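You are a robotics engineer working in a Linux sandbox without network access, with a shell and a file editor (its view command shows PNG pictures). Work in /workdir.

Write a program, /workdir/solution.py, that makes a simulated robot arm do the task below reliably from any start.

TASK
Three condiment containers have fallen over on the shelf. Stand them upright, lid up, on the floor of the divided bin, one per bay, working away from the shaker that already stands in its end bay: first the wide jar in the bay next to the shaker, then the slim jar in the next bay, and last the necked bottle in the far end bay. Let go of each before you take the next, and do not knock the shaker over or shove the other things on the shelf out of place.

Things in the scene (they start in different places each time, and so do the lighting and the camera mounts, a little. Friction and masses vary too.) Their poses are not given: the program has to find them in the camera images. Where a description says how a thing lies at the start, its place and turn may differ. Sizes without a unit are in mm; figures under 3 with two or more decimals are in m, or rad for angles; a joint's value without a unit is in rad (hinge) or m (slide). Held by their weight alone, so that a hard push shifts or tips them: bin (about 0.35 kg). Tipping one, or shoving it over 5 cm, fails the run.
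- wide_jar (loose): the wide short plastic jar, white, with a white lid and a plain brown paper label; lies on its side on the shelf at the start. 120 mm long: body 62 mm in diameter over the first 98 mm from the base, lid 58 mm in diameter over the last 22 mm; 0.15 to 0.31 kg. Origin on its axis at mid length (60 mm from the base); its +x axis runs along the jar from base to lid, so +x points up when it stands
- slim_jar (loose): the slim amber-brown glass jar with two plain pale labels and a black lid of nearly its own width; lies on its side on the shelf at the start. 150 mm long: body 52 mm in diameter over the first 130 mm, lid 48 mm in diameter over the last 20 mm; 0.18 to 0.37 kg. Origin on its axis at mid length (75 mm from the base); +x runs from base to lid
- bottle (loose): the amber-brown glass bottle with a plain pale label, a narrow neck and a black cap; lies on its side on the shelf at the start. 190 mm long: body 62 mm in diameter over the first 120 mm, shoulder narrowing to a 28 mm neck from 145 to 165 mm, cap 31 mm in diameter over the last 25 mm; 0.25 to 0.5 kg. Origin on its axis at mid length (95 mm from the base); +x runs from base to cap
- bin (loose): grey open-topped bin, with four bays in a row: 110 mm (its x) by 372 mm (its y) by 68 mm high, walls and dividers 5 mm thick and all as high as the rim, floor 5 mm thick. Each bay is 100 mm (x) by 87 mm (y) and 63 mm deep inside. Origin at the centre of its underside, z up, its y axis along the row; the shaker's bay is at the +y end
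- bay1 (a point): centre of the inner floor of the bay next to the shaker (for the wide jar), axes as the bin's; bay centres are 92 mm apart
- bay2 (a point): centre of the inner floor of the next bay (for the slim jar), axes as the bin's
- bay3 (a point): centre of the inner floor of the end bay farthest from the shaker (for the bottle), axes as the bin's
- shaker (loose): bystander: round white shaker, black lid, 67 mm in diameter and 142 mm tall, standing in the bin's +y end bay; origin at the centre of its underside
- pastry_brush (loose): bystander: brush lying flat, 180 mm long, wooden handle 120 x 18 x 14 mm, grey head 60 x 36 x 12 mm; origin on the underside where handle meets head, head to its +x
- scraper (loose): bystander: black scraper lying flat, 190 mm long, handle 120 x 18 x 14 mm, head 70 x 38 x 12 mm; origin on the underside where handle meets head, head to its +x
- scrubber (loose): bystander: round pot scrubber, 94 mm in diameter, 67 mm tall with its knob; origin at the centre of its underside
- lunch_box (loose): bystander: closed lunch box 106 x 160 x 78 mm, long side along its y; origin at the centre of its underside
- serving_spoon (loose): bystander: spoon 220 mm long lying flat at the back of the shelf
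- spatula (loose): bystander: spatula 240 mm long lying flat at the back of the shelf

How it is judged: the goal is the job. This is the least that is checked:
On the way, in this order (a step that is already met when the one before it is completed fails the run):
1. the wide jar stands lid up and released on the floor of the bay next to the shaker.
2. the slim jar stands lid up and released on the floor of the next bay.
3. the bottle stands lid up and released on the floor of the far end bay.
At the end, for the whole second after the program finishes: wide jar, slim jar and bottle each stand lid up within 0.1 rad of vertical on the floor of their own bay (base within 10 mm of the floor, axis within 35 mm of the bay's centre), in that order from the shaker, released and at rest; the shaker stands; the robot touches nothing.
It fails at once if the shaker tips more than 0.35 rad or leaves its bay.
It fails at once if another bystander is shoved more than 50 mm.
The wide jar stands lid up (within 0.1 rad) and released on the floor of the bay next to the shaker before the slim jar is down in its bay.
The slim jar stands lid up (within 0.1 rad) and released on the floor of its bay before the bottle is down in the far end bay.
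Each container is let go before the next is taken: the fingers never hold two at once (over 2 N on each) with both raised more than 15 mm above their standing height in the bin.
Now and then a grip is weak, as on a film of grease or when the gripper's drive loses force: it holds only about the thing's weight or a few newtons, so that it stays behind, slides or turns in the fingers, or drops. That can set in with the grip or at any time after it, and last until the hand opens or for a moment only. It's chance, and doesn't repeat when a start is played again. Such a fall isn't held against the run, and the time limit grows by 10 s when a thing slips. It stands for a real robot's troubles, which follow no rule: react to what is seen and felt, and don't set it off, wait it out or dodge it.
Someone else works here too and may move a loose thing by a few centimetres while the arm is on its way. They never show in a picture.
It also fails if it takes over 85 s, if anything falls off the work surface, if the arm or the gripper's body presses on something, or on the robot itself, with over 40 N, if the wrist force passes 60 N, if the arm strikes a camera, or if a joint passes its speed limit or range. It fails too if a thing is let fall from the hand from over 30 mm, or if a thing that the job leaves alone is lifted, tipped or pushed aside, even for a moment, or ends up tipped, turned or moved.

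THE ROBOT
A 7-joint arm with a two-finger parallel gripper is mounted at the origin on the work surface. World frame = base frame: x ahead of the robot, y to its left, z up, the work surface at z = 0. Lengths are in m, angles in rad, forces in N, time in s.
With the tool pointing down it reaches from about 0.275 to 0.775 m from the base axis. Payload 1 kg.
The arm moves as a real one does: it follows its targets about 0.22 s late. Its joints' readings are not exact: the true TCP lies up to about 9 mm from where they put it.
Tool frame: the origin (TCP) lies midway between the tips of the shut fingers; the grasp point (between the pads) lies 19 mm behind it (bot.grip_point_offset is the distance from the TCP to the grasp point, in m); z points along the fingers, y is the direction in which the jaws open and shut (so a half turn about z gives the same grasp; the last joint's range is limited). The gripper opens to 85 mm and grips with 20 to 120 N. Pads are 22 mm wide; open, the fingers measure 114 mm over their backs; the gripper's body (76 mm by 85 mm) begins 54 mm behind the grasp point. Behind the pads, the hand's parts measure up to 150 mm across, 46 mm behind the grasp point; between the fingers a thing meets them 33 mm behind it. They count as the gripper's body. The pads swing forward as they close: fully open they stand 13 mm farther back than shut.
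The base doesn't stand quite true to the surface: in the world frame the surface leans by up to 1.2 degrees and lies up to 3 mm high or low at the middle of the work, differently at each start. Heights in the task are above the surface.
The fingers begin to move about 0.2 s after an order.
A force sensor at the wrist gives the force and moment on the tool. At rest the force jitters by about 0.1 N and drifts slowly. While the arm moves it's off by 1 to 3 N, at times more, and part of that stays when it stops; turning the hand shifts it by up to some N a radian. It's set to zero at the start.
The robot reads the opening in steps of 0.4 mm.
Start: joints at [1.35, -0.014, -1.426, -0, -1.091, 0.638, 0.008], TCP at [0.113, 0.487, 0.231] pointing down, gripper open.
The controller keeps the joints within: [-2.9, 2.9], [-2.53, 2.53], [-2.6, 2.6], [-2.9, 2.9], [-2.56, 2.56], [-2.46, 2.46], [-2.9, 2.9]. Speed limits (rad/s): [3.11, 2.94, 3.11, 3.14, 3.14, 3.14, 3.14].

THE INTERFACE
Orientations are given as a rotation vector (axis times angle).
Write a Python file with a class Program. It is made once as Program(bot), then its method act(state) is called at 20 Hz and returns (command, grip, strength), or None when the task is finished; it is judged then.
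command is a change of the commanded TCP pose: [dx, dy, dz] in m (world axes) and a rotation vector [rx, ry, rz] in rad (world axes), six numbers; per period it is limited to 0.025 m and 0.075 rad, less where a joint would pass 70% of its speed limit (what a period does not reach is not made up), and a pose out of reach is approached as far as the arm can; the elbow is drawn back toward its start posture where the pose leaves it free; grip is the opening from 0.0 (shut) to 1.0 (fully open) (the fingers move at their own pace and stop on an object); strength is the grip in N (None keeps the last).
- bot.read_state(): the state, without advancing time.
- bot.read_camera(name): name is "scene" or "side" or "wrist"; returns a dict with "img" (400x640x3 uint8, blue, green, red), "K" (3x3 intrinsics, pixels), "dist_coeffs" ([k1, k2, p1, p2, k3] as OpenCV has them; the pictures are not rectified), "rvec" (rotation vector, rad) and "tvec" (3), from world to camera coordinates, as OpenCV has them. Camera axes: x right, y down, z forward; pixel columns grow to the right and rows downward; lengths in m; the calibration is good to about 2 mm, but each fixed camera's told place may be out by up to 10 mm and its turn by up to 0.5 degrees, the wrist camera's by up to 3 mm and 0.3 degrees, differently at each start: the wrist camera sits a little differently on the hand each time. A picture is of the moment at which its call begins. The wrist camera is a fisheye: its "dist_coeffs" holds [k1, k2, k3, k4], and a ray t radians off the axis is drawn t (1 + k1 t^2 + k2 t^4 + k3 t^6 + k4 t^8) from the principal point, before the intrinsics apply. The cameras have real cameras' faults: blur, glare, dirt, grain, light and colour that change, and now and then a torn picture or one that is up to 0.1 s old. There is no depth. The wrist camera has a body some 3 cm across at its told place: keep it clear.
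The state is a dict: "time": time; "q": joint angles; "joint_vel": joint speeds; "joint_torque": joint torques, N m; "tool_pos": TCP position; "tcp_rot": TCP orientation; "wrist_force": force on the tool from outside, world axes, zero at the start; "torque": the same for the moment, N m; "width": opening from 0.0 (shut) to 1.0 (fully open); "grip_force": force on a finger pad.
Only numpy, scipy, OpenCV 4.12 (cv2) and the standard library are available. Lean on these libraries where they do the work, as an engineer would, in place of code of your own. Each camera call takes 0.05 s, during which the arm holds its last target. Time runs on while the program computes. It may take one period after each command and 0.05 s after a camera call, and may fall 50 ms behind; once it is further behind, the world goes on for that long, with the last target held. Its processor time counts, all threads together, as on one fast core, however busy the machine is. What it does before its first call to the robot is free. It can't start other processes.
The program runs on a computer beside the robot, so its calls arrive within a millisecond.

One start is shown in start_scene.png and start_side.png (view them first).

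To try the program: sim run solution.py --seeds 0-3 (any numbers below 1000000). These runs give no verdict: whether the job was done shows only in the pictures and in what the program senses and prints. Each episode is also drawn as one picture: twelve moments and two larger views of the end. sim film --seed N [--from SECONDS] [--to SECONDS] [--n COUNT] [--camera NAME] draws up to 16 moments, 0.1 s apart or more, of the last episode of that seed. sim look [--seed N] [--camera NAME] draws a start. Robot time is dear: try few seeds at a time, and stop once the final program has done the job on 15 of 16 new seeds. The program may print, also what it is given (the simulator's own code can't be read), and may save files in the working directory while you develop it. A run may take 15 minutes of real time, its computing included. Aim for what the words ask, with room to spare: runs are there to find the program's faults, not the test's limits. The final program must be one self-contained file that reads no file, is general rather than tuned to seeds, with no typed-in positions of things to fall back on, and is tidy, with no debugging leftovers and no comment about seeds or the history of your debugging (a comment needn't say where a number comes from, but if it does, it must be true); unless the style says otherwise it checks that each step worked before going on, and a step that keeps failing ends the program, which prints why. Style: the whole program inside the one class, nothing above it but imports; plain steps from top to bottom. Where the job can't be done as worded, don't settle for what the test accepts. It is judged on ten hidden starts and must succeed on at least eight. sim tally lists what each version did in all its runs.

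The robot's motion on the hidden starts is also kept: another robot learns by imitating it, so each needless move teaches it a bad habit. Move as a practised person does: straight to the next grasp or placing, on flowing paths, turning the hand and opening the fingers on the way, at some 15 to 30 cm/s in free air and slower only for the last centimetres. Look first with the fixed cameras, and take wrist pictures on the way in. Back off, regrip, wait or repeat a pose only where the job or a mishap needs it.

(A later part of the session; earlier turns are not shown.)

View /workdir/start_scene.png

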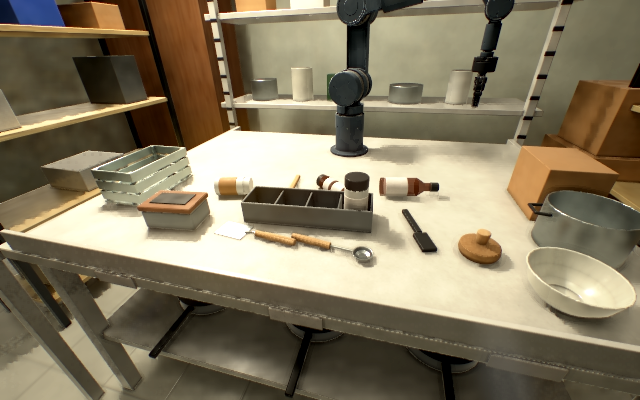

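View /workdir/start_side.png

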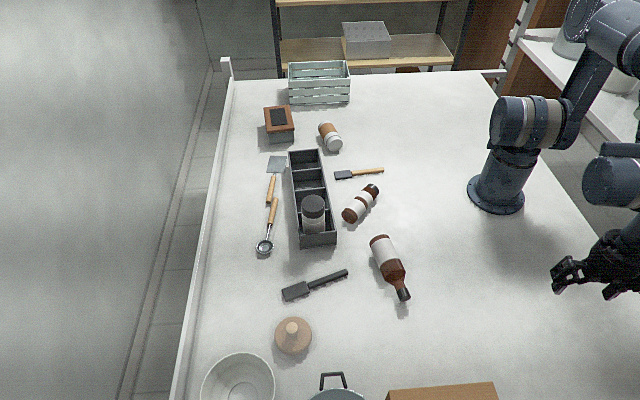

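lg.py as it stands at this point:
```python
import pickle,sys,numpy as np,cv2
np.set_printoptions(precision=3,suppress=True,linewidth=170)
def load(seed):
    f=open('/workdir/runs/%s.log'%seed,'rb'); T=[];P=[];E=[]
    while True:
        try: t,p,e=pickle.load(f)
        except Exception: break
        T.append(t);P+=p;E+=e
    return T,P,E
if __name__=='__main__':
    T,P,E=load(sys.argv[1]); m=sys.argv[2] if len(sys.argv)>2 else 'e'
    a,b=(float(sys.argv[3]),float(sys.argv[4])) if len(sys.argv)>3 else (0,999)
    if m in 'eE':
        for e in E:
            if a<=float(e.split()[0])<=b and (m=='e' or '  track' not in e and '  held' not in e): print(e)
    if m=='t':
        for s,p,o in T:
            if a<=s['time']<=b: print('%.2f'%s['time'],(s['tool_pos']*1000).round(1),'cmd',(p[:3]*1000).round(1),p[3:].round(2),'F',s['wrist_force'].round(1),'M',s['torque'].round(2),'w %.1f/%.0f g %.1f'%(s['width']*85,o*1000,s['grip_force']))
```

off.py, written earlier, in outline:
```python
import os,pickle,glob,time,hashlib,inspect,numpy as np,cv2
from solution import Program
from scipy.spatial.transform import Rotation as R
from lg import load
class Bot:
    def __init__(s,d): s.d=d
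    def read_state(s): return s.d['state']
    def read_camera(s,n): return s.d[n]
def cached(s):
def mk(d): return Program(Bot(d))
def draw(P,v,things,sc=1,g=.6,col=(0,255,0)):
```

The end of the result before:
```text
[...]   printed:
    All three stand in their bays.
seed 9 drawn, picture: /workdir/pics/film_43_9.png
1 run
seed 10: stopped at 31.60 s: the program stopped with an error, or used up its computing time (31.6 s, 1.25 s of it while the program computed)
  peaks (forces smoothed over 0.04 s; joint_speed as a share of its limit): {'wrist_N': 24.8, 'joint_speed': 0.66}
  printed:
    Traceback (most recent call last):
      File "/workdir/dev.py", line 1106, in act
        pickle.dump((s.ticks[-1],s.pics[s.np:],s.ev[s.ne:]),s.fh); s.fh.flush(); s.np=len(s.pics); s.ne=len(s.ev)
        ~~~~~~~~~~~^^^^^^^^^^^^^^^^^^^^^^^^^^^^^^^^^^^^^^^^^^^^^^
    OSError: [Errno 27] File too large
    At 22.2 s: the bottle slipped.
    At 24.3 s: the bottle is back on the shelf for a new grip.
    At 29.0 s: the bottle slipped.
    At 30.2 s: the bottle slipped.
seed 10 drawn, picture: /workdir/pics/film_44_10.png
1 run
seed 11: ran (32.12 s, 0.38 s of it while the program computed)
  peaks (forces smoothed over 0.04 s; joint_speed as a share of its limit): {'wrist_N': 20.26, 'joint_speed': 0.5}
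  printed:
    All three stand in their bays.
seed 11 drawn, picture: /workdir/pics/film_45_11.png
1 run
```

```bash
cd /workdir; wc -l solution.py; ls -la runs; python3 lg.py 10 e 19 32; python3 off.py 10 20.6 23.6; cp m.png m1.png; python3 off.py 10 27.5 31; for s in 6 7 8 9 11; do python3 lg.py $s E | grep -v MOVE; done
```

View /workdir/m1.png

```text
1048 solution.py
total 640124
drwxr-xr-x 2 agent agent     4096 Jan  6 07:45 .
drwxr-xr-x 5 agent agent     4096 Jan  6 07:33 ..
-rw-r--r-- 1 agent agent 49695635 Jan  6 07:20 1.log
-rw-r--r-- 1 agent agent 67108864 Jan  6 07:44 10.log
-rw-r--r-- 1 agent agent 60567577 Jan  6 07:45 11.log
-rw-r--r-- 1 agent agent 52068040 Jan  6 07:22 2.log
-rw-r--r-- 1 agent agent 56635347 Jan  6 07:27 3.log
-rw-r--r-- 1 agent agent 62053445 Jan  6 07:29 4.log
-rw-r--r-- 1 agent agent 66734900 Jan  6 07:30 5.log
-rw-r--r-- 1 agent agent 61353193 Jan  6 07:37 6.log
-rw-r--r-- 1 agent agent 56646108 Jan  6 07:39 7.log
-rw-r--r-- 1 agent agent 55863270 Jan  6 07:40 8.log
-rw-r--r-- 1 agent agent 66731472 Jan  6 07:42 9.log
19.77   track bottle n 2 share 0.556 score 1.054 [528.3 -99.6  28.5] [-0.537  0.844 -0.   ] -> [528.3 -99.6  28.5] ms 24 
19.77   track brush n 1 share 0.643 score 1.423 [ 442.4 -152.5    1.2] [ 0.129  0.992 -0.   ] -> [ 442.4 -152.5    1.2] ms 4 
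19.92   track bottle n 1 share 0.747 score 1.391 [529.9 -99.9  27.7] [-0.54   0.842 -0.002] -> [529.9 -99.9  27.7] ms 8 
20.07   track bottle n 1 share 0.724 score 1.405 [530.5 -99.9  28.7] [-0.541  0.841 -0.002] -> [529.9 -99.9  27.7] ms 16 
20.32   track bottle n 1 share 0.825 score 1.473 [530.6 -99.8  29.3] [-0.543  0.84  -0.001] -> [530.5 -99.9  28.7] ms 20 
20.92 CLOSE
21.32 GRIPPED 0.061 45.297 [84.3  0.  26.9] [-0.853 -0.    -0.522]
21.32 MOVE [ 0.644 -0.125  0.083 -1.639  1.021] T 3.3 gate 1.95 top 0.199 cpu 0.036
21.77   held share 0.697 score 1.082 [-1.5  0.  -0. ] [ 0.005  0.    -0.007]
22.07 DOUBT share 0.905 score 1.33 [-1.1  0.   8. ] [ 0.027  0.    -0.041]
22.17 DOUBT share 0.923 score 1.34 [-1.2  0.   8.1] [ 0.028  0.    -0.043]
22.77 INHAND [84.3  0.  26.9] [-0.853 -0.    -0.522] -> [83.3  0.  34.5] [-0.826 -0.    -0.564] [0.74, 0.27, 0.27, 0.74, 0.26, 0.75, 0.29]
22.77 MOVE [ 0.483 -0.026  0.01  -0.982 -0.599] T 1.4 gate 0.891 top 0.121 cpu 0.016
23.24   held share 0.864 score 1.287 [ 1.2 -0.   3.1] [ 0.009  0.    -0.012]
23.54   held share 0.814 score 1.25 [ 0.7 -0.   3.8] [ 0.012  0.    -0.017]
24.34 OPEN [ 0.49  -0.03   0.014 -0.886 -0.612] [ 0.483 -0.026  0.015 -0.982 -0.599]
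24.39   track again lunch box [ 660.6 -411.2  -10.4] [ 660.3 -412.6  -11.1]
25.79 FOUND bottle [ 0.542 -0.099  0.031] [-0.669  0.744  0.   ] [(1.35, 0.8), (0.53, 0.22), (0.52, 0.2), (0.51, 0.31), (0.51, 0.21), (0.49, 0.25)]
25.79 GRASP bottle B 0.55 0.104 open 0.085 room 0.036 [ 0.479 -0.029  0.015 -0.839 -0.55 ] place -1.638 cpu 0.028
25.79 MOVE [ 0.479 -0.029  0.015 -0.839 -0.55 ] T 1.3 gate 0.303 top 0.077 cpu 0.012
25.79   track bottle n 1 share 0.747 score 1.473 [548.9 -96.3  32.9] [-0.656  0.755  0.   ] -> [548.9 -96.3  32.9] ms 16 
26.53   track bottle n 1 share 0.736 score 1.461 [548.9 -96.2  33. ] [-0.656  0.755  0.   ] -> [548.9 -96.2  33. ] ms 8 
26.68   track bottle n 1 share 0.743 score 1.478 [549.  -96.2  32.9] [-0.657  0.754  0.   ] -> [549.  -96.2  32.9] ms 16 
26.93   track bottle n 1 share 0.726 score 1.437 [548.4 -95.9  33.4] [-0.657  0.754 -0.   ] -> [548.9 -96.2  33. ] ms 12 
27.18   track bottle n 1 share 0.796 score 1.481 [549.9 -97.7  30.3] [-0.657  0.754  0.002] -> [549.  -96.2  32.9] ms 8 
27.78 CLOSE
28.18 GRIPPED 0.061 45.65 [83.3  0.  31. ] [-0.851 -0.    -0.526]
28.18 MOVE [ 0.644 -0.128  0.085 -1.638  1.017] T 3.3 gate 1.988 top 0.201 cpu 0.028
28.63   held share 0.658 score 1.045 [-0.9  0.  -0. ] [-0.003  0.     0.005]
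28.93 DOUBT share 0.882 score 1.299 [-1.3  0.   8.4] [ 0.031  0.    -0.047]
29.03 DOUBT share 0.884 score 1.283 [-1.6  0.   8.5] [ 0.033  0.    -0.05 ]
29.63 INHAND [83.3  0.  31. ] [-0.851 -0.    -0.526] -> [82.4  0.  39.3] [-0.824 -0.    -0.566] [0.78, 0.53, 0.66, 0.3, 0.32, 0.78, 0.34]
29.63 MOVE [ 0.49  -0.028  0.019 -0.839 -0.602] T 1.4 gate 0.884 top 0.124 cpu 0.02
30.10 DOUBT share 0.882 score 1.271 [-0.1  0.  -0.3] [ 0.003  0.    -0.005]
30.20 DOUBT share 0.907 score 1.306 [-0.1  0.  -0.2] [ 0.002  0.    -0.004]
30.80 INHAND [82.4  0.  39.3] [-0.824 -0.    -0.566] -> [81.8  0.  39. ] [-0.815 -0.    -0.579] [0.71, 0.73, 0.34, 0.3, 0.71, 0.28]
30.80 MOVE [ 0.49  -0.029  0.017 -0.839 -0.618] T 1.2 gate 0.715 top 0.096 cpu 0.02
31.25   held share 0.895 score 1.302 [ 0.3  0.  -0.1] [-0.001  0.     0.001]
0.00 GRASP wide jar B 0.65 0.086 open 0.085 room 0.032 [ 0.422 -0.359  0.014  0.244 -0.65 ] place -1.472 cpu 0.02
5.95 CLOSE
6.35 GRIPPED 0.06 46.562 [71.4  0.  32.3] [-0.797 -0.    -0.604]
11.10 OPEN [ 0.62   0.114  0.088 -1.468  0.931] [ 0.623  0.105  0.089 -1.472  0.922]
11.40 STAND wide jar off [ 0.5 11.3  3.1] [-0.018 -0.017  1.   ] shift [  2. -13.   6.   2.  -7.   3.]
11.40 GRASP slim jar B 0.55 0.1 open 0.08 room 0.034 [ 0.409  0.301  0.015  0.647 -0.551] place -1.772 cpu 0.028
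16.05 CLOSE
16.50 GRIPPED 0.05 46.989 [83.1  0.  32.7] [-0.863 -0.    -0.505]
21.50 OPEN [ 0.634  0.024  0.097 -1.771  1.052] [ 0.637  0.015  0.098 -1.772  1.042]
21.80 STAND slim jar off [0.2 8.5 2.1] [-0.012 -0.022  1.   ] shift [ 2. -8.  2.  2. -2.  1.]
21.80 GRASP bottle B 0.55 0.104 open 0.085 room 0.03 [ 0.458  0.056  0.015 -1.112 -0.55 ] place -1.472 cpu 0.04
25.80 CLOSE
26.20 GRIPPED 0.06 48.131 [97.5  0.  40. ] [-0.854 -0.    -0.521]
30.10 OPEN [ 0.637 -0.065  0.112 -1.469  1.032] [ 0.639 -0.074  0.113 -1.472  1.023]
30.40 STAND bottle off [-3.2 10.5  0.7] [ 0.02  -0.017  1.   ] shift [  1. -11.   0.   1.  -3.   1.]
31.95 STAND wide jar off [1.2 8.7 3.7] [-0.001  0.032  1.   ] shift [  1. -11.   0.   1.  -3.   1.]
31.95 STAND slim jar off [ 1.1 11.2  1.9] [-0.015 -0.011  1.   ] shift [  1. -11.   0.   1.  -3.   1.]
31.95 STAND bottle off [-1.5  9.8 -0.5] [ 0.006 -0.     1.   ] shift [  1. -11.   0.   1.  -3.   1.]
0.00 GRASP wide jar B 0.65 0.086 open 0.085 room 0.031 [ 0.518 -0.038  0.015  0.63  -0.65 ] place -1.583 cpu 0.02
4.44 CLOSE
4.84 GRIPPED 0.06 47.102 [71.1 -0.  28.6] [-0.793  0.    -0.609]
9.84 OPEN [ 0.689  0.125  0.086 -1.583  0.918] [ 0.689  0.125  0.087 -1.583  0.916]
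10.14 STAND wide jar off [0.1 1.8 4. ] [-0.015  0.009  1.   ] shift [ -2.  -4.   8.  14. -11.   2.]
10.14 GRASP slim jar B 0.55 0.1 open 0.08 room 0.039 [ 0.543  0.265  0.014 -1.161 -0.55 ] place -1.584 cpu 0.036
13.29 CLOSE
13.74 GRIPPED 0.05 46.518 [86.2 -0.  34.6] [-0.849 -0.    -0.528]
17.39 OPEN [ 0.688  0.03   0.101 -1.582  1.015] [ 0.688  0.03   0.102 -1.584  1.015]
17.69 STAND slim jar off [-1.4  0.7  3.8] [ 0.024 -0.027  0.999] shift [-1.  1. 12. 15. -9. -1.]
17.69 GRASP bottle B 0.55 0.104 open 0.085 room 0.024 [ 0.493 -0.35   0.009 -1.915 -0.55 ] place -1.587 cpu 0.048
20.79 CLOSE
21.19 GRIPPED 0.06 47.678 [90.2 -0.  32.9] [-0.851 -0.    -0.526]
24.89 OPEN [ 0.685 -0.057  0.101 -1.585  1.017] [ 0.685 -0.057  0.101 -1.587  1.017]
25.19 STAND bottle off [0.3 3.8 1.4] [ 0.002 -0.044  0.999] shift [-3.  3. 11. 12. -7. -2.]
26.34 STAND wide jar off [ 0.4 -1.3  4.8] [0.015 0.014 1.   ] shift [-3.  3. 11. 12. -7. -2.]
26.34 STAND slim jar off [-0.1 -1.1  3.5] [ 0.003 -0.016  1.   ] shift [-3.  3. 11. 12. -7. -2.]
26.34 STAND bottle off [0.2 2.2 0.8] [-0.016 -0.027  1.   ] shift [-3.  3. 11. 12. -7. -2.]
0.00 GRASP wide jar B 0.65 0.086 open 0.085 room 0.026 [ 0.413  0.327  0.013 -1.205 -0.65 ] place -1.519 cpu 0.02
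4.24 CLOSE
4.64 GRIPPED 0.06 48.151 [70.1 -0.  29.5] [-0.792 -0.    -0.61 ]
8.59 OPEN [ 0.624  0.077  0.081 -1.517  0.915] [ 0.624  0.076  0.081 -1.519  0.914]
8.89 STAND wide jar off [0.7 0.7 4.1] [0.009 0.002 1.   ] shift [ 7.  8.  2.  0. -3.  6.]
8.89 GRASP slim jar B 0.55 0.1 open 0.08 room 0.033 [ 0.461 -0.314  0.01  -0.473 -0.55 ] place -1.519 cpu 0.044
12.24 CLOSE
12.69 GRIPPED 0.05 46.892 [87.2  0.  34.7] [-0.854 -0.    -0.52 ]
16.64 OPEN [ 0.63  -0.013  0.1   -1.518  1.038] [ 0.628 -0.017  0.1   -1.519  1.024]
16.94 STAND slim jar off [0.6 6.4 5.1] [ 0.034 -0.022  0.999] shift [ 8. 10. -2. -0. -1.  5.]
16.94 GRASP bottle B 0.55 0.104 open 0.085 room 0.032 [ 0.449 -0.019  0.012 -1.57  -0.55 ] place -1.521 cpu 0.028
20.29 CLOSE
20.69 GRIPPED 0.06 47.734 [93.6  0.  39.4] [-0.854 -0.    -0.52 ]
24.34 OPEN [ 0.633 -0.105  0.107 -1.519  1.036] [ 0.631 -0.109  0.108 -1.521  1.023]
24.64 STAND bottle off [-0.3  4.3  5.2] [ 0.022 -0.008  1.   ] shift [ 5.  8. -3. -2. -1.  4.]
25.79 STAND wide jar off [ 0.8 -2.1  4.2] [0.001 0.017 1.   ] shift [ 5.  8. -3. -2. -1.  4.]
25.79 STAND slim jar off [-0.2  6.4  4.7] [ 0.006 -0.018  1.   ] shift [ 5.  8. -3. -2. -1.  4.]
25.79 STAND bottle off [-0.5  6.   4.7] [ 0.005 -0.004  1.   ] shift [ 5.  8. -3. -2. -1.  4.]
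0.00 GRASP wide jar B 0.65 0.086 open 0.085 room 0.033 [ 0.423 -0.304  0.016 -1.956 -0.65 ] place -1.519 cpu 0.024
5.94 CLOSE
6.34 GRIPPED 0.06 48.948 [68.5 -0.  31.3] [-0.796  0.    -0.605]
10.14 OPEN [ 0.602  0.014  0.08  -1.518  0.922] [ 0.602  0.013  0.081 -1.519  0.921]
10.44 STAND wide jar off [1.3 1.3 3.8] [-0.     0.017  1.   ] shift [ -6. -20.   2.   1. -11.  -1.]
10.44 GRASP slim jar B 0.55 0.1 open 0.08 room 0.024 [ 0.464 -0.025  0.011  1.305 -0.551] place -1.518 cpu 0.028
15.29 CLOSE
15.74 GRIPPED 0.05 46.565 [85.5  0.  32.2] [-0.849 -0.    -0.528]
21.19 OPEN [ 0.608 -0.076  0.096 -1.516  1.015] [ 0.608 -0.077  0.097 -1.518  1.015]
21.49 STAND slim jar off [2.7 3.3 2.3] [-0.027 -0.033  0.999] shift [ -5. -14.   5.  10.  -6.   7.]
21.49 GRASP bottle B 0.55 0.104 open 0.085 room 0.038 [ 0.453  0.318  0.016 -1.216 -0.549] place -1.492 cpu 0.051
25.09 CLOSE
25.49 GRIPPED 0.06 47.568 [88.9  0.  34.7] [-0.852  0.    -0.524]
30.09 OPEN [ 0.614 -0.172  0.102 -1.491  1.019] [ 0.614 -0.172  0.102 -1.492  1.019]
30.39 STAND bottle off [4.2 0.3 1.2] [-0.001 -0.023  1.   ] shift [ -6. -17.   5.   9. -10.   6.]
31.54 STAND wide jar off [0.2 0.9 3.1] [-0.002  0.007  1.   ] shift [ -6. -17.   5.   9. -10.   6.]
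31.54 STAND slim jar off [4.4 3.9 1.9] [-0.039 -0.024  0.999] shift [ -6. -17.   5.   9. -10.   6.]
31.54 STAND bottle off [ 0.9  2.2 -0.3] [0.009 0.008 1.   ] shift [ -6. -17.   5.   9. -10.   6.]
0.00 GRASP wide jar B 0.45 0.091 open 0.085 room 0.016 [ 0.495 -0.388  0.013  1.491 -0.45 ] place -2.264 cpu 0.02
5.67 CLOSE
6.08 GRIPPED 0.059 47.211 [82.8 -0.  21.1] [-0.898  0.    -0.441]
12.07 OPEN [ 0.643  0.072  0.089 -2.264  1.116] [ 0.643  0.07   0.09  -2.264  1.114]
12.38 STAND wide jar off [-1.   2.1  1. ] [-0.009 -0.     1.   ] shift [-8.  4.  0.  3.  3.  0.]
12.38 GRASP slim jar B 0.55 0.1 open 0.08 room 0.031 [ 0.472 -0.051  0.006 -1.407 -0.55 ] place -1.661 cpu 0.028
15.82 CLOSE
16.27 GRIPPED 0.05 45.936 [85.5 -0.  33.2] [-0.861 -0.    -0.509]
19.98 OPEN [ 0.625 -0.018  0.096 -1.66   1.037] [ 0.625 -0.019  0.096 -1.661  1.037]
20.27 STAND slim jar off [0.4 0.8 2.5] [-0.003 -0.01   1.   ] shift [-9.  9.  2.  6.  7.  1.]
20.27 GRASP bottle A 0.55 0.104 open 0.085 room 0.023 [0.41  0.358 0.005 1.001 0.55 ] place 1.19 cpu 0.024
24.52 CLOSE
24.93 GRIPPED 0.06 47.504 [-88.2  -0.   34.8] [ 0.852 -0.    -0.524]
29.27 OPEN [ 0.619 -0.116  0.092  1.191 -1.018] [ 0.62  -0.117  0.093  1.19  -1.019]
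29.57 STAND bottle off [-0.7  1.4  0.7] [ 0.003 -0.007  1.   ] shift [-11.   1.  -3.   5.  -0.  -5.]
30.73 STAND wide jar off [-0.7  7.   6.9] [-0.006 -0.013  1.   ] shift [-11.   1.  -3.   5.  -0.  -5.]
30.73 STAND slim jar off [1.4 4.3 4.6] [-0.005 -0.005  1.   ] shift [-11.   1.  -3.   5.  -0.  -5.]
30.73 STAND bottle off [-1.   2.5  0.1] [-0.013 -0.013  1.   ] shift [-11.   1.  -3.   5.  -0.  -5.]
```

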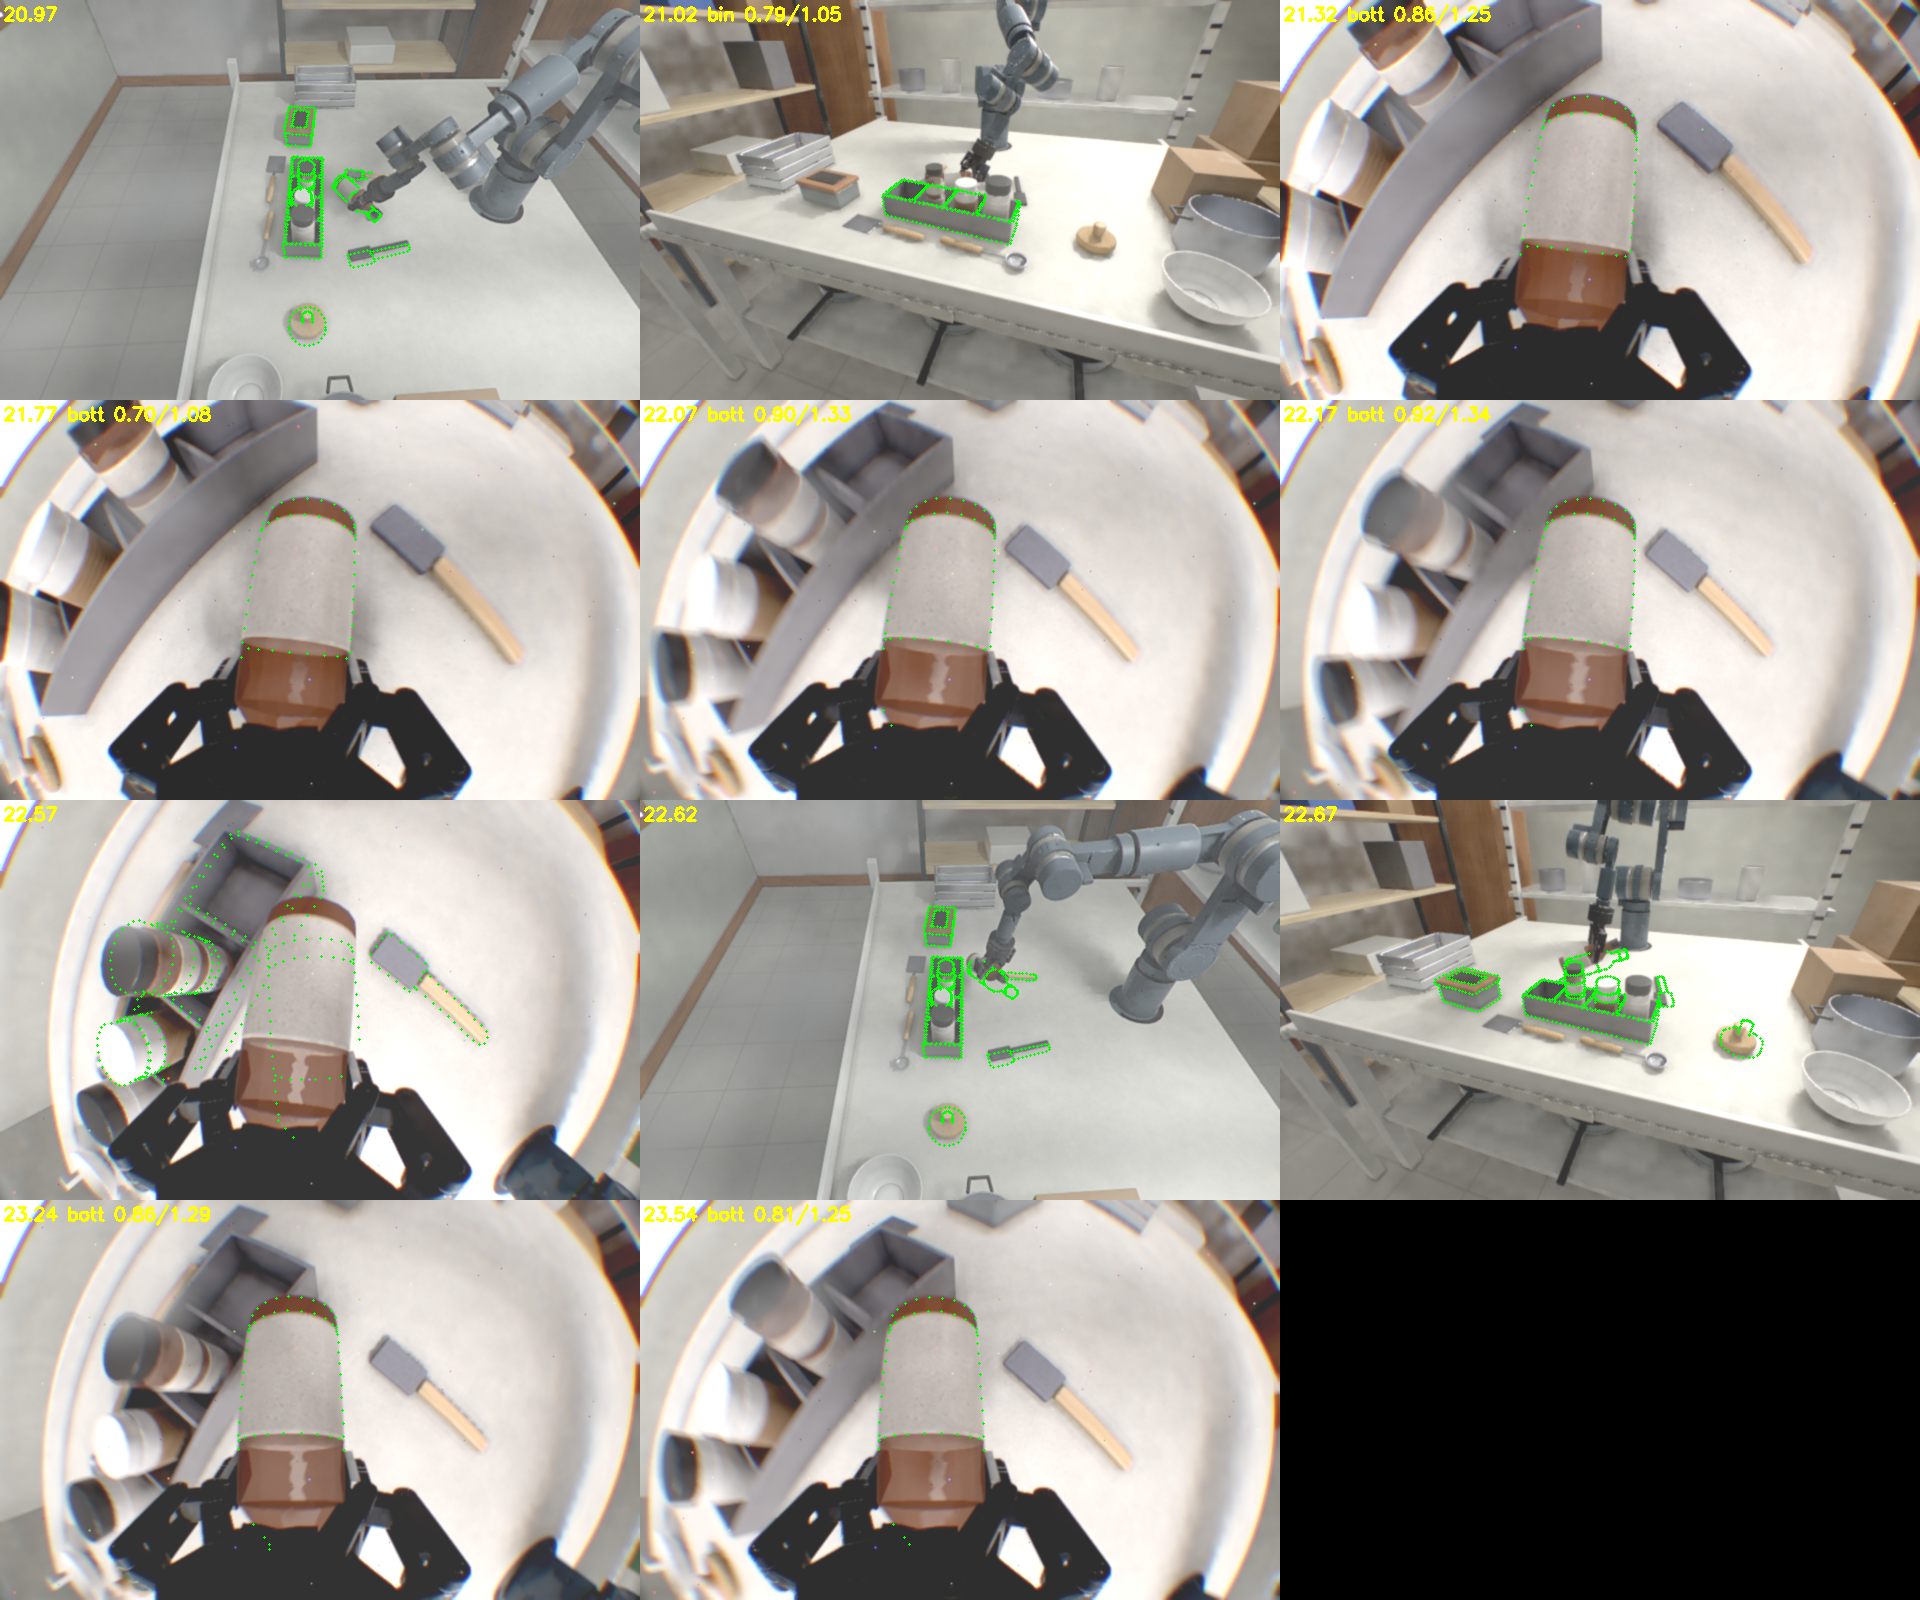

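```bash
cd /workdir; cat > drift.py <<'E'
from off import *
import sys
T,pics,E=load(sys.argv[1]); P=mk({'state':T[0][0]}); a,b=float(sys.argv[2]),float(sys.argv[3])
t=np.array([x[0]['time'] for x in T]); C=np.array([x[1] for x in T])
pt=np.array([p['state']['time'] for p in pics])
ts=np.r_[t[1:]-.05,t[-1]]   # time at which each command was issued
for i,(s,c,o) in enumerate(T):
    if a<=t[i]<=b:
        d=np.mean([[np.interp(t[i]-lag,ts,C[:,k]) for k in range(5)] for lag in (.15,.2,.25,.3,.35)],0)
        er=(R.from_rotvec(s['tcp_rot'])*R.from_matrix(P.rotation(d)).inv()).as_rotvec()
        st=C[i]-C[i-1]
        print('%.2f'%t[i],'err',((s['tool_pos']-d[:3])*1000).round(1),er.round(3),'step',(np.linalg.norm(st[:3])*1000).round(1),st[3:].round(3),'q',s['q'].round(2),'v',np.abs(s['joint_vel']).max().round(2),np.abs(s['joint_vel']).argmax(),'F',s['wrist_force'].round(0))
E
python3 drift.py 10 17.3 24.6 | awk 'NR%2'; echo; python3 drift.py 6 1 11.5 | awk 'NR%4==0'
```

```text
17.32 err [-1.7  2.8 -2.5] [0.005 0.005 0.001] step 8.1 [-0.026  0.004] q [-0.59  0.6  -1.32  0.9  -0.89  0.65 -1.98] v 0.17 0 F [-1.  2. -0.]
17.42 err [-0.2  1.  -1.2] [ 0.002  0.002 -0.004] step 5.2 [-0.05   0.009] q [-0.61  0.58 -1.32  0.89 -0.9   0.65 -1.97] v 0.25 1 F [1. 1. 2.]
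17.52 err [ 3.1 -0.9  2.4] [-0.003 -0.004 -0.009] step 4.9 [-0.058  0.01 ] q [-0.64  0.54 -1.34  0.89 -0.91  0.64 -1.96] v 0.56 1 F [2. 2. 1.]
17.62 err [ 4.8 -1.9  2.2] [-0.007 -0.005 -0.012] step 4.8 [-0.059  0.01 ] q [-0.66  0.47 -1.41  0.89 -0.92  0.59 -1.93] v 0.95 2 F [ 0.  0. -0.]
17.72 err [ 3.5 -2.1  1.2] [-0.008  0.    -0.003] step 4.8 [-0.059  0.01 ] q [-0.67  0.37 -1.52  0.89 -0.93  0.52 -1.89] v 1.2 2 F [-1.  1. -0.]
17.82 err [ 3.1 -2.   2.3] [-0.006  0.002  0.006] step 4.8 [-0.059  0.01 ] q [-0.68  0.26 -1.64  0.9  -0.94  0.43 -1.83] v 1.24 2 F [2. 1. 2.]
17.92 err [ 3.  -3.4  3.5] [-0.004  0.003  0.008] step 4.8 [-0.059  0.01 ] q [-0.68  0.14 -1.77  0.9  -0.94  0.33 -1.75] v 1.2 1 F [ 3.  0. -1.]
18.02 err [ 3.8 -3.6  5.1] [0.001 0.003 0.006] step 4.8 [-0.059  0.01 ] q [-0.66  0.02 -1.88  0.89 -0.94  0.24 -1.66] v 1.19 1 F [2. 2. 1.]
18.12 err [ 2.9 -3.5  4.2] [0.001 0.007 0.007] step 4.8 [-0.059  0.01 ] q [-0.63 -0.1  -1.98  0.86 -0.94  0.14 -1.53] v 1.37 6 F [1. 1. 0.]
18.22 err [ 1.8 -3.   2.7] [0.001 0.012 0.007] step 4.9 [-0.059  0.01 ] q [-0.59 -0.21 -2.06  0.8  -0.95  0.04 -1.37] v 1.7 6 F [ 3.  0. -0.]
18.32 err [ 1.  -2.5  1.3] [0.001 0.015 0.017] step 4.0 [-0.047  0.008] q [-0.53 -0.31 -2.12  0.72 -0.96 -0.05 -1.18] v 1.9 6 F [0. 2. 0.]
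18.42 err [ 1.6 -2.8  0.4] [0.002 0.013 0.04 ] step 3.2 [-0.038  0.007] q [-0.45 -0.37 -2.16  0.61 -0.98 -0.14 -0.97] v 2.01 6 F [2. 2. 0.]
18.52 err [ 2.9 -3.7 -0.1] [0.003 0.009 0.066] step 2.8 [-0.032  0.006] q [-0.38 -0.42 -2.17  0.49 -1.   -0.2  -0.76] v 2.05 6 F [3. 1. 0.]
18.62 err [ 3.9 -4.4 -0.4] [0.005 0.005 0.086] step 2.4 [-0.028  0.005] q [-0.29 -0.44 -2.18  0.35 -1.02 -0.26 -0.54] v 2.08 6 F [ 3.  2. -1.]
18.72 err [ 4.4 -4.9 -0.6] [0.006 0.002 0.096] step 2.2 [-0.026  0.005] q [-0.21 -0.46 -2.18  0.21 -1.04 -0.29 -0.32] v 2.06 6 F [ 3.  3. -0.]
18.82 err [ 4.6 -5.  -0.6] [0.006 0.    0.101] step 2.2 [-0.025  0.004] q [-0.12 -0.47 -2.19  0.08 -1.05 -0.31 -0.11] v 1.95 6 F [ 3.  2. -1.]
18.92 err [ 5.7 -4.8  0.4] [ 0.007 -0.005  0.102] step 2.3 [-0.026  0.005] q [-0.04 -0.48 -2.19 -0.05 -1.05 -0.31  0.09] v 1.78 6 F [2. 1. 0.]
19.02 err [ 6.7 -4.6  1.4] [ 0.008 -0.01   0.102] step 2.5 [-0.028  0.005] q [ 0.03 -0.49 -2.2  -0.16 -1.06 -0.3   0.26] v 1.61 6 F [ 3.  2. -0.]
19.12 err [ 6.9 -4.4  1.7] [ 0.009 -0.011  0.101] step 2.8 [-0.031  0.005] q [ 0.09 -0.49 -2.2  -0.25 -1.06 -0.27  0.43] v 1.47 6 F [ 3.  1. -0.]
19.22 err [ 7.  -4.4  2.4] [ 0.01  -0.013  0.099] step 3.2 [-0.035  0.006] q [ 0.15 -0.49 -2.21 -0.33 -1.06 -0.23  0.57] v 1.37 6 F [ 3.  0. -1.]
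19.32 err [ 7.9 -4.2  4.8] [ 0.012 -0.019  0.098] step 3.8 [-0.04   0.007] q [ 0.21 -0.49 -2.21 -0.4  -1.06 -0.19  0.71] v 1.31 6 F [3. 2. 1.]
19.42 err [ 7.2 -4.3  3.9] [ 0.014 -0.02   0.098] step 4.5 [-0.045  0.008] q [ 0.26 -0.48 -2.21 -0.46 -1.06 -0.14  0.85] v 1.27 6 F [4. 1. 2.]
19.52 err [ 5.8 -4.6  1.3] [ 0.014 -0.017  0.098] step 5.6 [-0.051  0.009] q [ 0.31 -0.46 -2.21 -0.51 -1.06 -0.09  0.98] v 1.24 6 F [3. 1. 1.]
19.62 err [ 6.  -4.6  1.2] [ 0.015 -0.019  0.098] step 7.5 [-0.051  0.009] q [ 0.36 -0.43 -2.19 -0.54 -1.06 -0.03  1.11] v 1.23 6 F [3. 0. 1.]
19.72 err [ 6.7 -4.4  1.6] [ 0.016 -0.022  0.099] step 9.0 [-0.029  0.005] q [ 0.4  -0.4  -2.16 -0.56 -1.06  0.03  1.24] v 1.22 6 F [5. 2. 0.]
19.87 err [ 8.8 -3.9  2.3] [ 0.013 -0.028  0.112] step 3.7 [-0.007 -0.   ] q [ 0.46 -0.34 -2.13 -0.58 -1.07  0.1   1.41] v 0.9 6 F [6. 1. 2.]
20.02 err [ 9.4 -6.   4.5] [ 0.006 -0.028  0.115] step 7.4 [-0.001 -0.   ] q [ 0.5  -0.3  -2.12 -0.59 -1.07  0.15  1.54] v 0.6 6 F [ 2. -2. -0.]
20.17 err [10.5 -4.8  8.3] [ 0.007 -0.032  0.106] step 5.5 [-0. -0.] q [ 0.51 -0.25 -2.12 -0.59 -1.05  0.15  1.61] v 0.29 6 F [ 4.  1. -1.]
20.27 err [ 9.6 -2.2  9.7] [ 0.005 -0.031  0.1  ] step 4.4 [-0. -0.] q [ 0.5  -0.23 -2.13 -0.6  -1.03  0.15  1.63] v 0.31 1 F [ 5.  2. -0.]
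20.42 err [ 6.3 -2.4  4.7] [ 0.002 -0.024  0.095] step 2.9 [0. 0.] q [ 0.48 -0.18 -2.14 -0.62 -1.    0.13  1.65] v 0.25 1 F [ 4. -0. -1.]
20.52 err [ 4.9 -2.6  2.8] [ 0.001 -0.021  0.094] step 2.5 [0. 0.] q [ 0.47 -0.16 -2.14 -0.62 -0.98  0.13  1.65] v 0.19 1 F [ 5. -0.  0.]
20.62 err [ 5.3 -2.5  2. ] [ 0.001 -0.021  0.094] step 1.9 [0. 0.] q [ 0.46 -0.14 -2.15 -0.63 -0.97  0.12  1.66] v 0.15 1 F [ 4. -1.  0.]
20.72 err [ 5.5 -2.5  1.3] [ 0.002 -0.021  0.094] step 1.2 [0. 0.] q [ 0.45 -0.13 -2.15 -0.63 -0.96  0.11  1.66] v 0.12 1 F [ 5. -0. -1.]
20.82 err [ 5.5 -2.5  0.8] [ 0.002 -0.021  0.095] step 0.5 [0. 0.] q [ 0.44 -0.12 -2.15 -0.64 -0.95  0.11  1.66] v 0.09 1 F [ 4. -0. -0.]
20.92 err [ 5.4 -2.5  0.5] [ 0.002 -0.021  0.095] step 0.0 [0. 0.] q [ 0.44 -0.11 -2.15 -0.64 -0.94  0.1   1.66] v 0.06 1 F [ 4. -0. -1.]
21.12 err [ 5.6 -2.5  0.1] [ 0.002 -0.021  0.095] step 0.0 [0. 0.] q [ 0.44 -0.1  -2.15 -0.64 -0.93  0.1   1.66] v 0.02 4 F [4. 0. 0.]
21.22 err [ 5.8 -2.6 -0.1] [ 0.002 -0.021  0.095] step 0.0 [0. 0.] q [ 0.44 -0.1  -2.15 -0.64 -0.93  0.1   1.66] v 0.02 5 F [4. 0. 1.]
21.32 err [ 6.3 -2.6  0.1] [ 0.002 -0.022  0.096] step 0.6 [-0.  0.] q [ 0.44 -0.1  -2.15 -0.64 -0.93  0.1   1.66] v 0.05 3 F [ 4.  3. 15.]
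21.47 err [ 6.6 -2.9  0.2] [ 0.001 -0.023  0.097] step 2.8 [-0.  0.] q [ 0.43 -0.1  -2.15 -0.64 -0.93  0.1   1.66] v 0.0 0 F [3. 1. 5.]
21.57 err [ 6.5 -2.9 -0.3] [ 0.001 -0.023  0.097] step 6.9 [-0.001  0.003] q [ 0.43 -0.1  -2.15 -0.64 -0.93  0.1   1.66] v 0.0 0 F [4. 1. 5.]
21.67 err [ 6.3 -3.1 -2.7] [-0.001 -0.02   0.102] step 10.4 [-0.007  0.016] q [ 0.43 -0.1  -2.15 -0.64 -0.93  0.1   1.66] v 0.15 6 F [ 5.  1. -3.]
21.77 err [ 1.4 -5.1 -6. ] [-0.003 -0.008  0.099] step 13.1 [-0.019  0.045] q [ 0.43 -0.12 -2.15 -0.63 -0.95  0.11  1.63] v 0.36 6 F [ 3.  0. -8.]
21.92 err [ 2.4 -4.3 -7.9] [-0.001 -0.014  0.098] step 12.2 [-0.021  0.052] q [ 0.39 -0.15 -2.1  -0.57 -0.97  0.13  1.55] v 0.66 6 F [ 4. -1. -3.]
22.02 err [ 1.2 -4.  -9.9] [-0.001 -0.015  0.095] step 11.0 [-0.022  0.055] q [ 0.34 -0.15 -2.04 -0.5  -0.98  0.16  1.47] v 0.94 6 F [ 4.  0. -7.]
22.17 err [ 2.3 -3.9 -6.1] [ 0.001 -0.034  0.082] step 0.0 [0. 0.] q [ 0.22 -0.13 -1.91 -0.36 -0.99  0.23  1.32] v 0.98 2 F [ 6. -1. -3.]
22.32 err [ 3.6 -4.1 -5.7] [-0.017 -0.06   0.083] step 0.0 [0. 0.] q [ 0.1  -0.08 -1.78 -0.23 -1.    0.3   1.21] v 0.62 2 F [ 5. -0. -1.]
22.42 err [ 4.9 -5.1 -4.2] [-0.016 -0.066  0.083] step 0.0 [0. 0.] q [ 0.06 -0.06 -1.74 -0.19 -1.    0.32  1.17] v 0.29 3 F [ 5. -0. -3.]
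22.52 err [ 4.4 -4.6 -3.3] [-0.004 -0.058  0.083] step 0.0 [0. 0.] q [ 0.05 -0.05 -1.72 -0.17 -1.    0.34  1.15] v 0.15 3 F [ 4. -0. -4.]
22.77 err [ 4.8 -2.3 -1.7] [ 0.01  -0.051  0.084] step 0.4 [ 0.002 -0.005] q [ 0.04 -0.04 -1.71 -0.15 -1.    0.35  1.14] v 0.03 2 F [ 4.  0. -4.]
22.94 err [ 5.4 -2.5 -0.9] [ 0.012 -0.051  0.083] step 1.8 [ 0.008 -0.02 ] q [ 0.04 -0.04 -1.7  -0.15 -1.    0.35  1.13] v 0.0 0 F [ 4.  0. -4.]
23.04 err [ 5.7 -2.3 -0.9] [ 0.015 -0.05   0.081] step 5.1 [ 0.018 -0.044] q [ 0.04 -0.04 -1.7  -0.15 -1.    0.35  1.14] v 0.11 6 F [ 4.  0. -3.]
23.14 err [ 6.9 -4.  -1. ] [ 0.008 -0.051  0.079] step 8.5 [ 0.02  -0.051] q [ 0.06 -0.05 -1.72 -0.18 -1.    0.33  1.16] v 0.46 3 F [ 4.  0. -2.]
23.24 err [ 6.9 -4.6 -1.8] [ 0.004 -0.047  0.078] step 16.4 [ 0.027 -0.068] q [ 0.11 -0.08 -1.77 -0.24 -1.    0.3   1.2 ] v 0.77 3 F [ 4. -1. -2.]
23.39 err [ 5.1 -4.3 -1.9] [ 0.017 -0.022  0.074] step 7.6 [ 0.009 -0.022] q [ 0.22 -0.13 -1.89 -0.37 -1.    0.24  1.31] v 0.87 3 F [ 2. -0. -4.]
23.49 err [ 4.2 -5.7 -0.6] [ 0.019 -0.009  0.07 ] step 6.2 [ 0.005 -0.011] q [ 0.3  -0.16 -1.97 -0.46 -1.    0.2   1.41] v 0.92 3 F [ 4.  1. -3.]
23.64 err [ 2.4 -5.4 -1.3] [0.012 0.002 0.078] step 4.5 [ 0.001 -0.002] q [ 0.39 -0.17 -2.07 -0.58 -0.99  0.16  1.53] v 0.64 6 F [ 4. -1. -4.]
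23.74 err [ 3.8 -4.7  2. ] [ 0.012 -0.002  0.081] step 3.7 [ 0. -0.] q [ 0.42 -0.16 -2.11 -0.62 -0.98  0.14  1.59] v 0.5 6 F [ 4.  0. -3.]
23.84 err [ 5.7 -3.8  3.9] [ 0.009 -0.01   0.085] step 3.0 [ 0. -0.] q [ 0.44 -0.16 -2.14 -0.66 -0.96  0.13  1.63] v 0.35 6 F [ 4.  1. -5.]
23.94 err [ 5.9 -3.7  3.6] [ 0.006 -0.013  0.087] step 2.4 [ 0. -0.] q [ 0.45 -0.14 -2.15 -0.67 -0.95  0.12  1.66] v 0.25 6 F [ 4.  2. -4.]
24.04 err [ 6.4 -3.5  2.7] [ 0.003 -0.016  0.091] step 1.6 [0. 0.] q [ 0.46 -0.13 -2.16 -0.69 -0.94  0.11  1.68] v 0.17 6 F [ 4. -1. -4.]
24.14 err [ 6.1 -3.5  1.8] [ 0.001 -0.017  0.092] step 0.6 [0. 0.] q [ 0.46 -0.12 -2.17 -0.7  -0.93  0.11  1.7 ] v 0.12 6 F [ 4.  0. -4.]
24.24 err [ 5.9 -3.4  1.1] [ 0.    -0.017  0.094] step 0.1 [0. 0.] q [ 0.46 -0.11 -2.18 -0.7  -0.93  0.11  1.71] v 0.08 6 F [ 4. -0. -4.]
24.34 err [ 6.8 -4.   2.4] [-0.003 -0.018  0.095] step 0.0 [0. 0.] q [ 0.46 -0.1  -2.18 -0.71 -0.92  0.11  1.72] v 0.06 3 F [ 3.  0. 12.]
24.54 err [ 7.2 -3.9  1.3] [-0.004 -0.019  0.096] step 0.0 [0. 0.] q [ 0.46 -0.1  -2.18 -0.71 -0.92  0.11  1.72] v 0.0 6 F [ 2.  0. 14.]

1.15 err [-0.3  2.7  3.1] [0.004 0.    0.003] step 13.5 [-0.021 -0.013] q [ 1.29 -0.21 -1.6   0.   -1.16  0.54  0.03] v 0.85 1 F [4. 1. 1.]
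1.35 err [-1.2  4.4  4.2] [0.003 0.002 0.007] step 13.5 [-0.021 -0.013] q [ 1.23 -0.39 -1.74 -0.   -1.23  0.46  0.04] v 0.95 1 F [2. 0. 0.]
1.55 err [-0.9  4.5  4.5] [0.003 0.002 0.007] step 13.5 [-0.021 -0.013] q [ 1.14 -0.58 -1.88 -0.   -1.3   0.39  0.04] v 0.97 1 F [ 3. -1.  3.]
1.75 err [0.6 3.6 4.5] [ 0.002 -0.     0.007] step 13.5 [-0.021 -0.013] q [ 1.03 -0.78 -2.01 -0.   -1.39  0.33  0.02] v 0.96 1 F [ 1. -1. -0.]
1.95 err [1.9 2.6 4.3] [ 0.    -0.002  0.008] step 13.5 [-0.021 -0.013] q [ 0.87 -0.96 -2.11  0.01 -1.48  0.27 -0.06] v 1.0 0 F [ 1. -1. -1.]
2.15 err [1.7 2.2 3.8] [ 0.   -0.    0.01] step 13.5 [-0.021 -0.012] q [ 0.61 -1.13 -2.19  0.07 -1.57  0.22 -0.21] v 1.64 0 F [ 2. -0.  1.]
2.35 err [-0.   4.5  3.2] [-0.003  0.004  0.012] step 10.2 [-0.015 -0.009] q [ 0.23 -1.25 -2.25  0.18 -1.65  0.19 -0.46] v 2.08 0 F [ 2. -0.  2.]
2.55 err [-2.6  9.6  3. ] [-0.01   0.011  0.016] step 9.1 [-0.013 -0.008] q [-0.19 -1.3  -2.29  0.3  -1.71  0.17 -0.75] v 2.0 0 F [ 2. -2.  3.]
2.75 err [-2.2  9.6  3.9] [-0.015  0.006  0.014] step 10.8 [-0.015 -0.009] q [-0.54 -1.3  -2.31  0.4  -1.76  0.16 -1.  ] v 1.55 0 F [ 2. -2.  1.]
2.95 err [-2.   9.4  4.1] [-0.017  0.006  0.015] step 13.5 [-0.018 -0.011] q [-0.82 -1.25 -2.33  0.47 -1.77  0.16 -1.2 ] v 1.22 0 F [ 1. -2.  1.]
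3.15 err [-1.3  9.7  4.6] [-0.019  0.007  0.015] step 13.5 [-0.017 -0.01 ] q [-1.03 -1.15 -2.33  0.51 -1.73  0.16 -1.37] v 0.91 0 F [3. 1. 3.]
3.35 err [-2.4 12.3  2.5] [-0.013  0.01   0.017] step 13.5 [-0.016 -0.009] q [-1.18 -1.02 -2.33  0.54 -1.64  0.17 -1.48] v 0.72 1 F [ 3. -1.  4.]
3.55 err [-2.9 13.2  2.8] [-0.012  0.011  0.018] step 13.5 [-0.013 -0.008] q [-1.26 -0.87 -2.31  0.57 -1.53  0.19 -1.56] v 0.79 1 F [ 2. -5.  1.]
3.75 err [-3.2 13.5  3.5] [-0.012  0.01   0.019] step 13.5 [-0.006 -0.003] q [-1.31 -0.71 -2.27  0.6  -1.4   0.2  -1.62] v 0.84 1 F [ 2. -4.  3.]
4.00 err [-4.4 14.4  4.5] [-0.011  0.011  0.019] step 16.4 [-0.035  0.   ] q [-1.32 -0.48 -2.18  0.64 -1.25  0.23 -1.67] v 0.85 1 F [ 2. -3.  3.]
4.30 err [-6.6 15.1  6.2] [-0.011  0.009  0.019] step 9.0 [-0.001  0.   ] q [-1.31 -0.26 -2.07  0.66 -1.09  0.24 -1.68] v 0.78 1 F [ 2. -2.  4.]
4.55 err [-6.6 12.9  6.6] [-0.01   0.008  0.012] step 6.3 [0.001 0.   ] q [-1.28 -0.07 -1.97  0.68 -0.99  0.24 -1.69] v 0.54 1 F [ 2. -5.  3.]
4.80 err [-6.8 11.   6.1] [-0.005  0.009  0.014] step 3.1 [0.011 0.   ] q [-1.24  0.02 -1.95  0.7  -0.93  0.23 -1.7 ] v 0.26 1 F [ 4. -4.  3.]
5.00 err [-5.   9.4  5. ] [-0.005  0.008  0.014] step 2.2 [0.001 0.   ] q [-1.21  0.07 -1.93  0.71 -0.9   0.23 -1.73] v 0.24 1 F [ 3. -4.  3.]
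5.20 err [-3.5  8.7  3. ] [-0.005  0.008  0.01 ] step 0.8 [0. 0.] q [-1.2   0.11 -1.92  0.72 -0.89  0.22 -1.74] v 0.12 1 F [ 2. -4.  2.]
5.40 err [-3.3  9.3  2.5] [-0.004  0.008  0.013] step 0.0 [0. 0.] q [-1.19  0.12 -1.92  0.72 -0.88  0.22 -1.75] v 0.05 1 F [ 3. -4.  3.]
5.60 err [-2.9  9.1  2.2] [-0.005  0.007  0.014] step 0.0 [0. 0.] q [-1.18  0.13 -1.92  0.72 -0.88  0.22 -1.75] v 0.01 1 F [ 2. -4.  3.]
5.80 err [-2.6  9.1  1.9] [-0.005  0.007  0.014] step 0.0 [0. 0.] q [-1.18  0.13 -1.92  0.72 -0.88  0.22 -1.75] v 0.0 1 F [ 2. -4.  3.]
6.00 err [-2.5  9.2  1.8] [-0.005  0.007  0.014] step 0.0 [0. 0.] q [-1.18  0.13 -1.92  0.72 -0.88  0.22 -1.75] v 0.0 1 F [ 3. -4.  3.]
6.30 err [-2.5  8.9  1.8] [-0.006  0.007  0.014] step 0.0 [0. 0.] q [-1.18  0.13 -1.92  0.72 -0.88  0.22 -1.75] v 0.0 3 F [ 2. -4.  4.]
6.55 err [-1.9  8.5  2.1] [-0.006  0.006  0.013] step 4.7 [-0.001  0.001] q [-1.18  0.13 -1.92  0.72 -0.88  0.22 -1.75] v 0.01 5 F [ 3. -2.  2.]
6.75 err [-2.2 10.  -1. ] [0.001 0.008 0.007] step 10.6 [-0.022  0.021] q [-1.18  0.12 -1.92  0.72 -0.88  0.22 -1.73] v 0.24 6 F [ 3. -3.  1.]
7.00 err [-0.8  5.6  0.8] [-0.001  0.008  0.008] step 9.9 [-0.03   0.028] q [-1.13  0.02 -1.92  0.65 -0.91  0.2  -1.57] v 1.12 6 F [ 1. -5.  2.]
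7.25 err [-1.2  7.4  0.2] [0.007 0.004 0.028] step 8.4 [-0.027  0.025] q [-0.95 -0.11 -1.94  0.48 -0.95  0.15 -1.2 ] v 1.45 6 F [ 3. -4. -0.]
7.50 err [-2.9 10.3 -2.9] [0.012 0.007 0.027] step 8.7 [-0.029  0.027] q [-0.76 -0.15 -1.91  0.28 -0.97  0.14 -0.81] v 1.35 6 F [ 3. -6. -1.]
7.70 err [-2.1  8.9  1.4] [ 0.011 -0.002  0.025] step 10.1 [-0.034  0.032] q [-0.63 -0.15 -1.85  0.16 -0.99  0.19 -0.53] v 1.38 6 F [ 3. -5.  1.]
7.95 err [-1.8  8.4  2.4] [ 0.013 -0.009  0.026] step 12.7 [-0.044  0.041] q [-0.48 -0.08 -1.73  0.06 -1.01  0.3  -0.22] v 1.2 6 F [ 2. -7. -1.]
8.20 err [-0.8  7.   2.9] [ 0.014 -0.02   0.03 ] step 12.7 [-0.044  0.041] q [-0.36  0.07 -1.55  0.02 -1.03  0.47  0.07] v 1.04 6 F [ 2. -6. -1.]
8.45 err [-1.   4.1  2.6] [ 0.006 -0.026  0.028] step 12.7 [-0.044  0.041] q [-0.3   0.24 -1.33  0.06 -1.03  0.66  0.32] v 0.87 6 F [ 1. -6. -2.]
8.70 err [-2.7  7.1  2.1] [ 0.008 -0.022  0.02 ] step 12.9 [-0.044  0.041] q [-0.29  0.39 -1.15  0.19 -1.02  0.84  0.55] v 0.79 6 F [ 1. -7. -0.]
8.90 err [-3.1  8.6  1.3] [ 0.001 -0.025  0.024] step 13.7 [-0.053  0.05 ] q [-0.3   0.48 -1.06  0.32 -1.01  0.93  0.72] v 0.87 6 F [-2. -7. -3.]
9.20 err [-4.3  7.6  0.8] [-0.007 -0.027  0.028] step 13.4 [-0.038  0.035] q [-0.34  0.56 -1.03  0.54 -0.98  0.98  0.95] v 0.72 3 F [-1. -7. -2.]
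9.45 err [-4.2  6.7  4.1] [-0.012 -0.03   0.031] step 7.3 [-0.004  0.003] q [-0.36  0.57 -1.08  0.72 -0.96  0.95  1.08] v 0.59 3 F [-3. -5. -4.]
9.70 err [-4.9  2.8  5.6] [-0.008 -0.023  0.023] step 8.9 [-0.  0.] q [-0.35  0.58 -1.14  0.82 -0.94  0.89  1.13] v 0.19 3 F [-2. -5. -5.]
10.00 err [-2.9  7.5  3.9] [ 0.007 -0.014  0.005] step 4.7 [0. 0.] q [-0.33  0.61 -1.16  0.84 -0.91  0.86  1.13] v 0.1 1 F [-3. -5. -5.]
10.20 err [-2.1  8.8  3.8] [ 0.01  -0.014  0.003] step 4.3 [0. 0.] q [-0.33  0.63 -1.17  0.84 -0.9   0.84  1.11] v 0.12 1 F [-2. -6. -4.]
10.40 err [-1.8 10.   3.8] [ 0.013 -0.014  0.002] step 3.2 [0. 0.] q [-0.32  0.66 -1.18  0.84 -0.89  0.83  1.09] v 0.11 1 F [-3. -6. -5.]
10.60 err [-2.2  9.6  3.2] [ 0.011 -0.013  0.003] step 2.1 [0. 0.] q [-0.32  0.68 -1.19  0.84 -0.89  0.82  1.07] v 0.09 1 F [-2. -6. -4.]
10.80 err [-2.4  9.4  2.9] [ 0.01  -0.013  0.003] step 0.6 [0. 0.] q [-0.32  0.69 -1.19  0.83 -0.88  0.81  1.05] v 0.06 1 F [-3. -6. -5.]
11.00 err [-2.5  9.3  2.7] [ 0.01  -0.013  0.003] step 1.0 [0. 0.] q [-0.32  0.7  -1.19  0.83 -0.88  0.81  1.05] v 0.03 1 F [-2. -5. -4.]
11.30 err [-2.6  9.7  1.7] [ 0.011 -0.014  0.004] step 0.0 [0. 0.] q [-0.32  0.7  -1.19  0.83 -0.88  0.81  1.04] v 0.0 5 F [ 0. -3. 14.]
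11.50 err [-2.6  9.6 -0.9] [ 0.01  -0.012  0.003] step 3.0 [ 0. -0.] q [-0.32  0.7  -1.19  0.83 -0.88  0.81  1.05] v 0.02 4 F [-2. -5. -3.]
```

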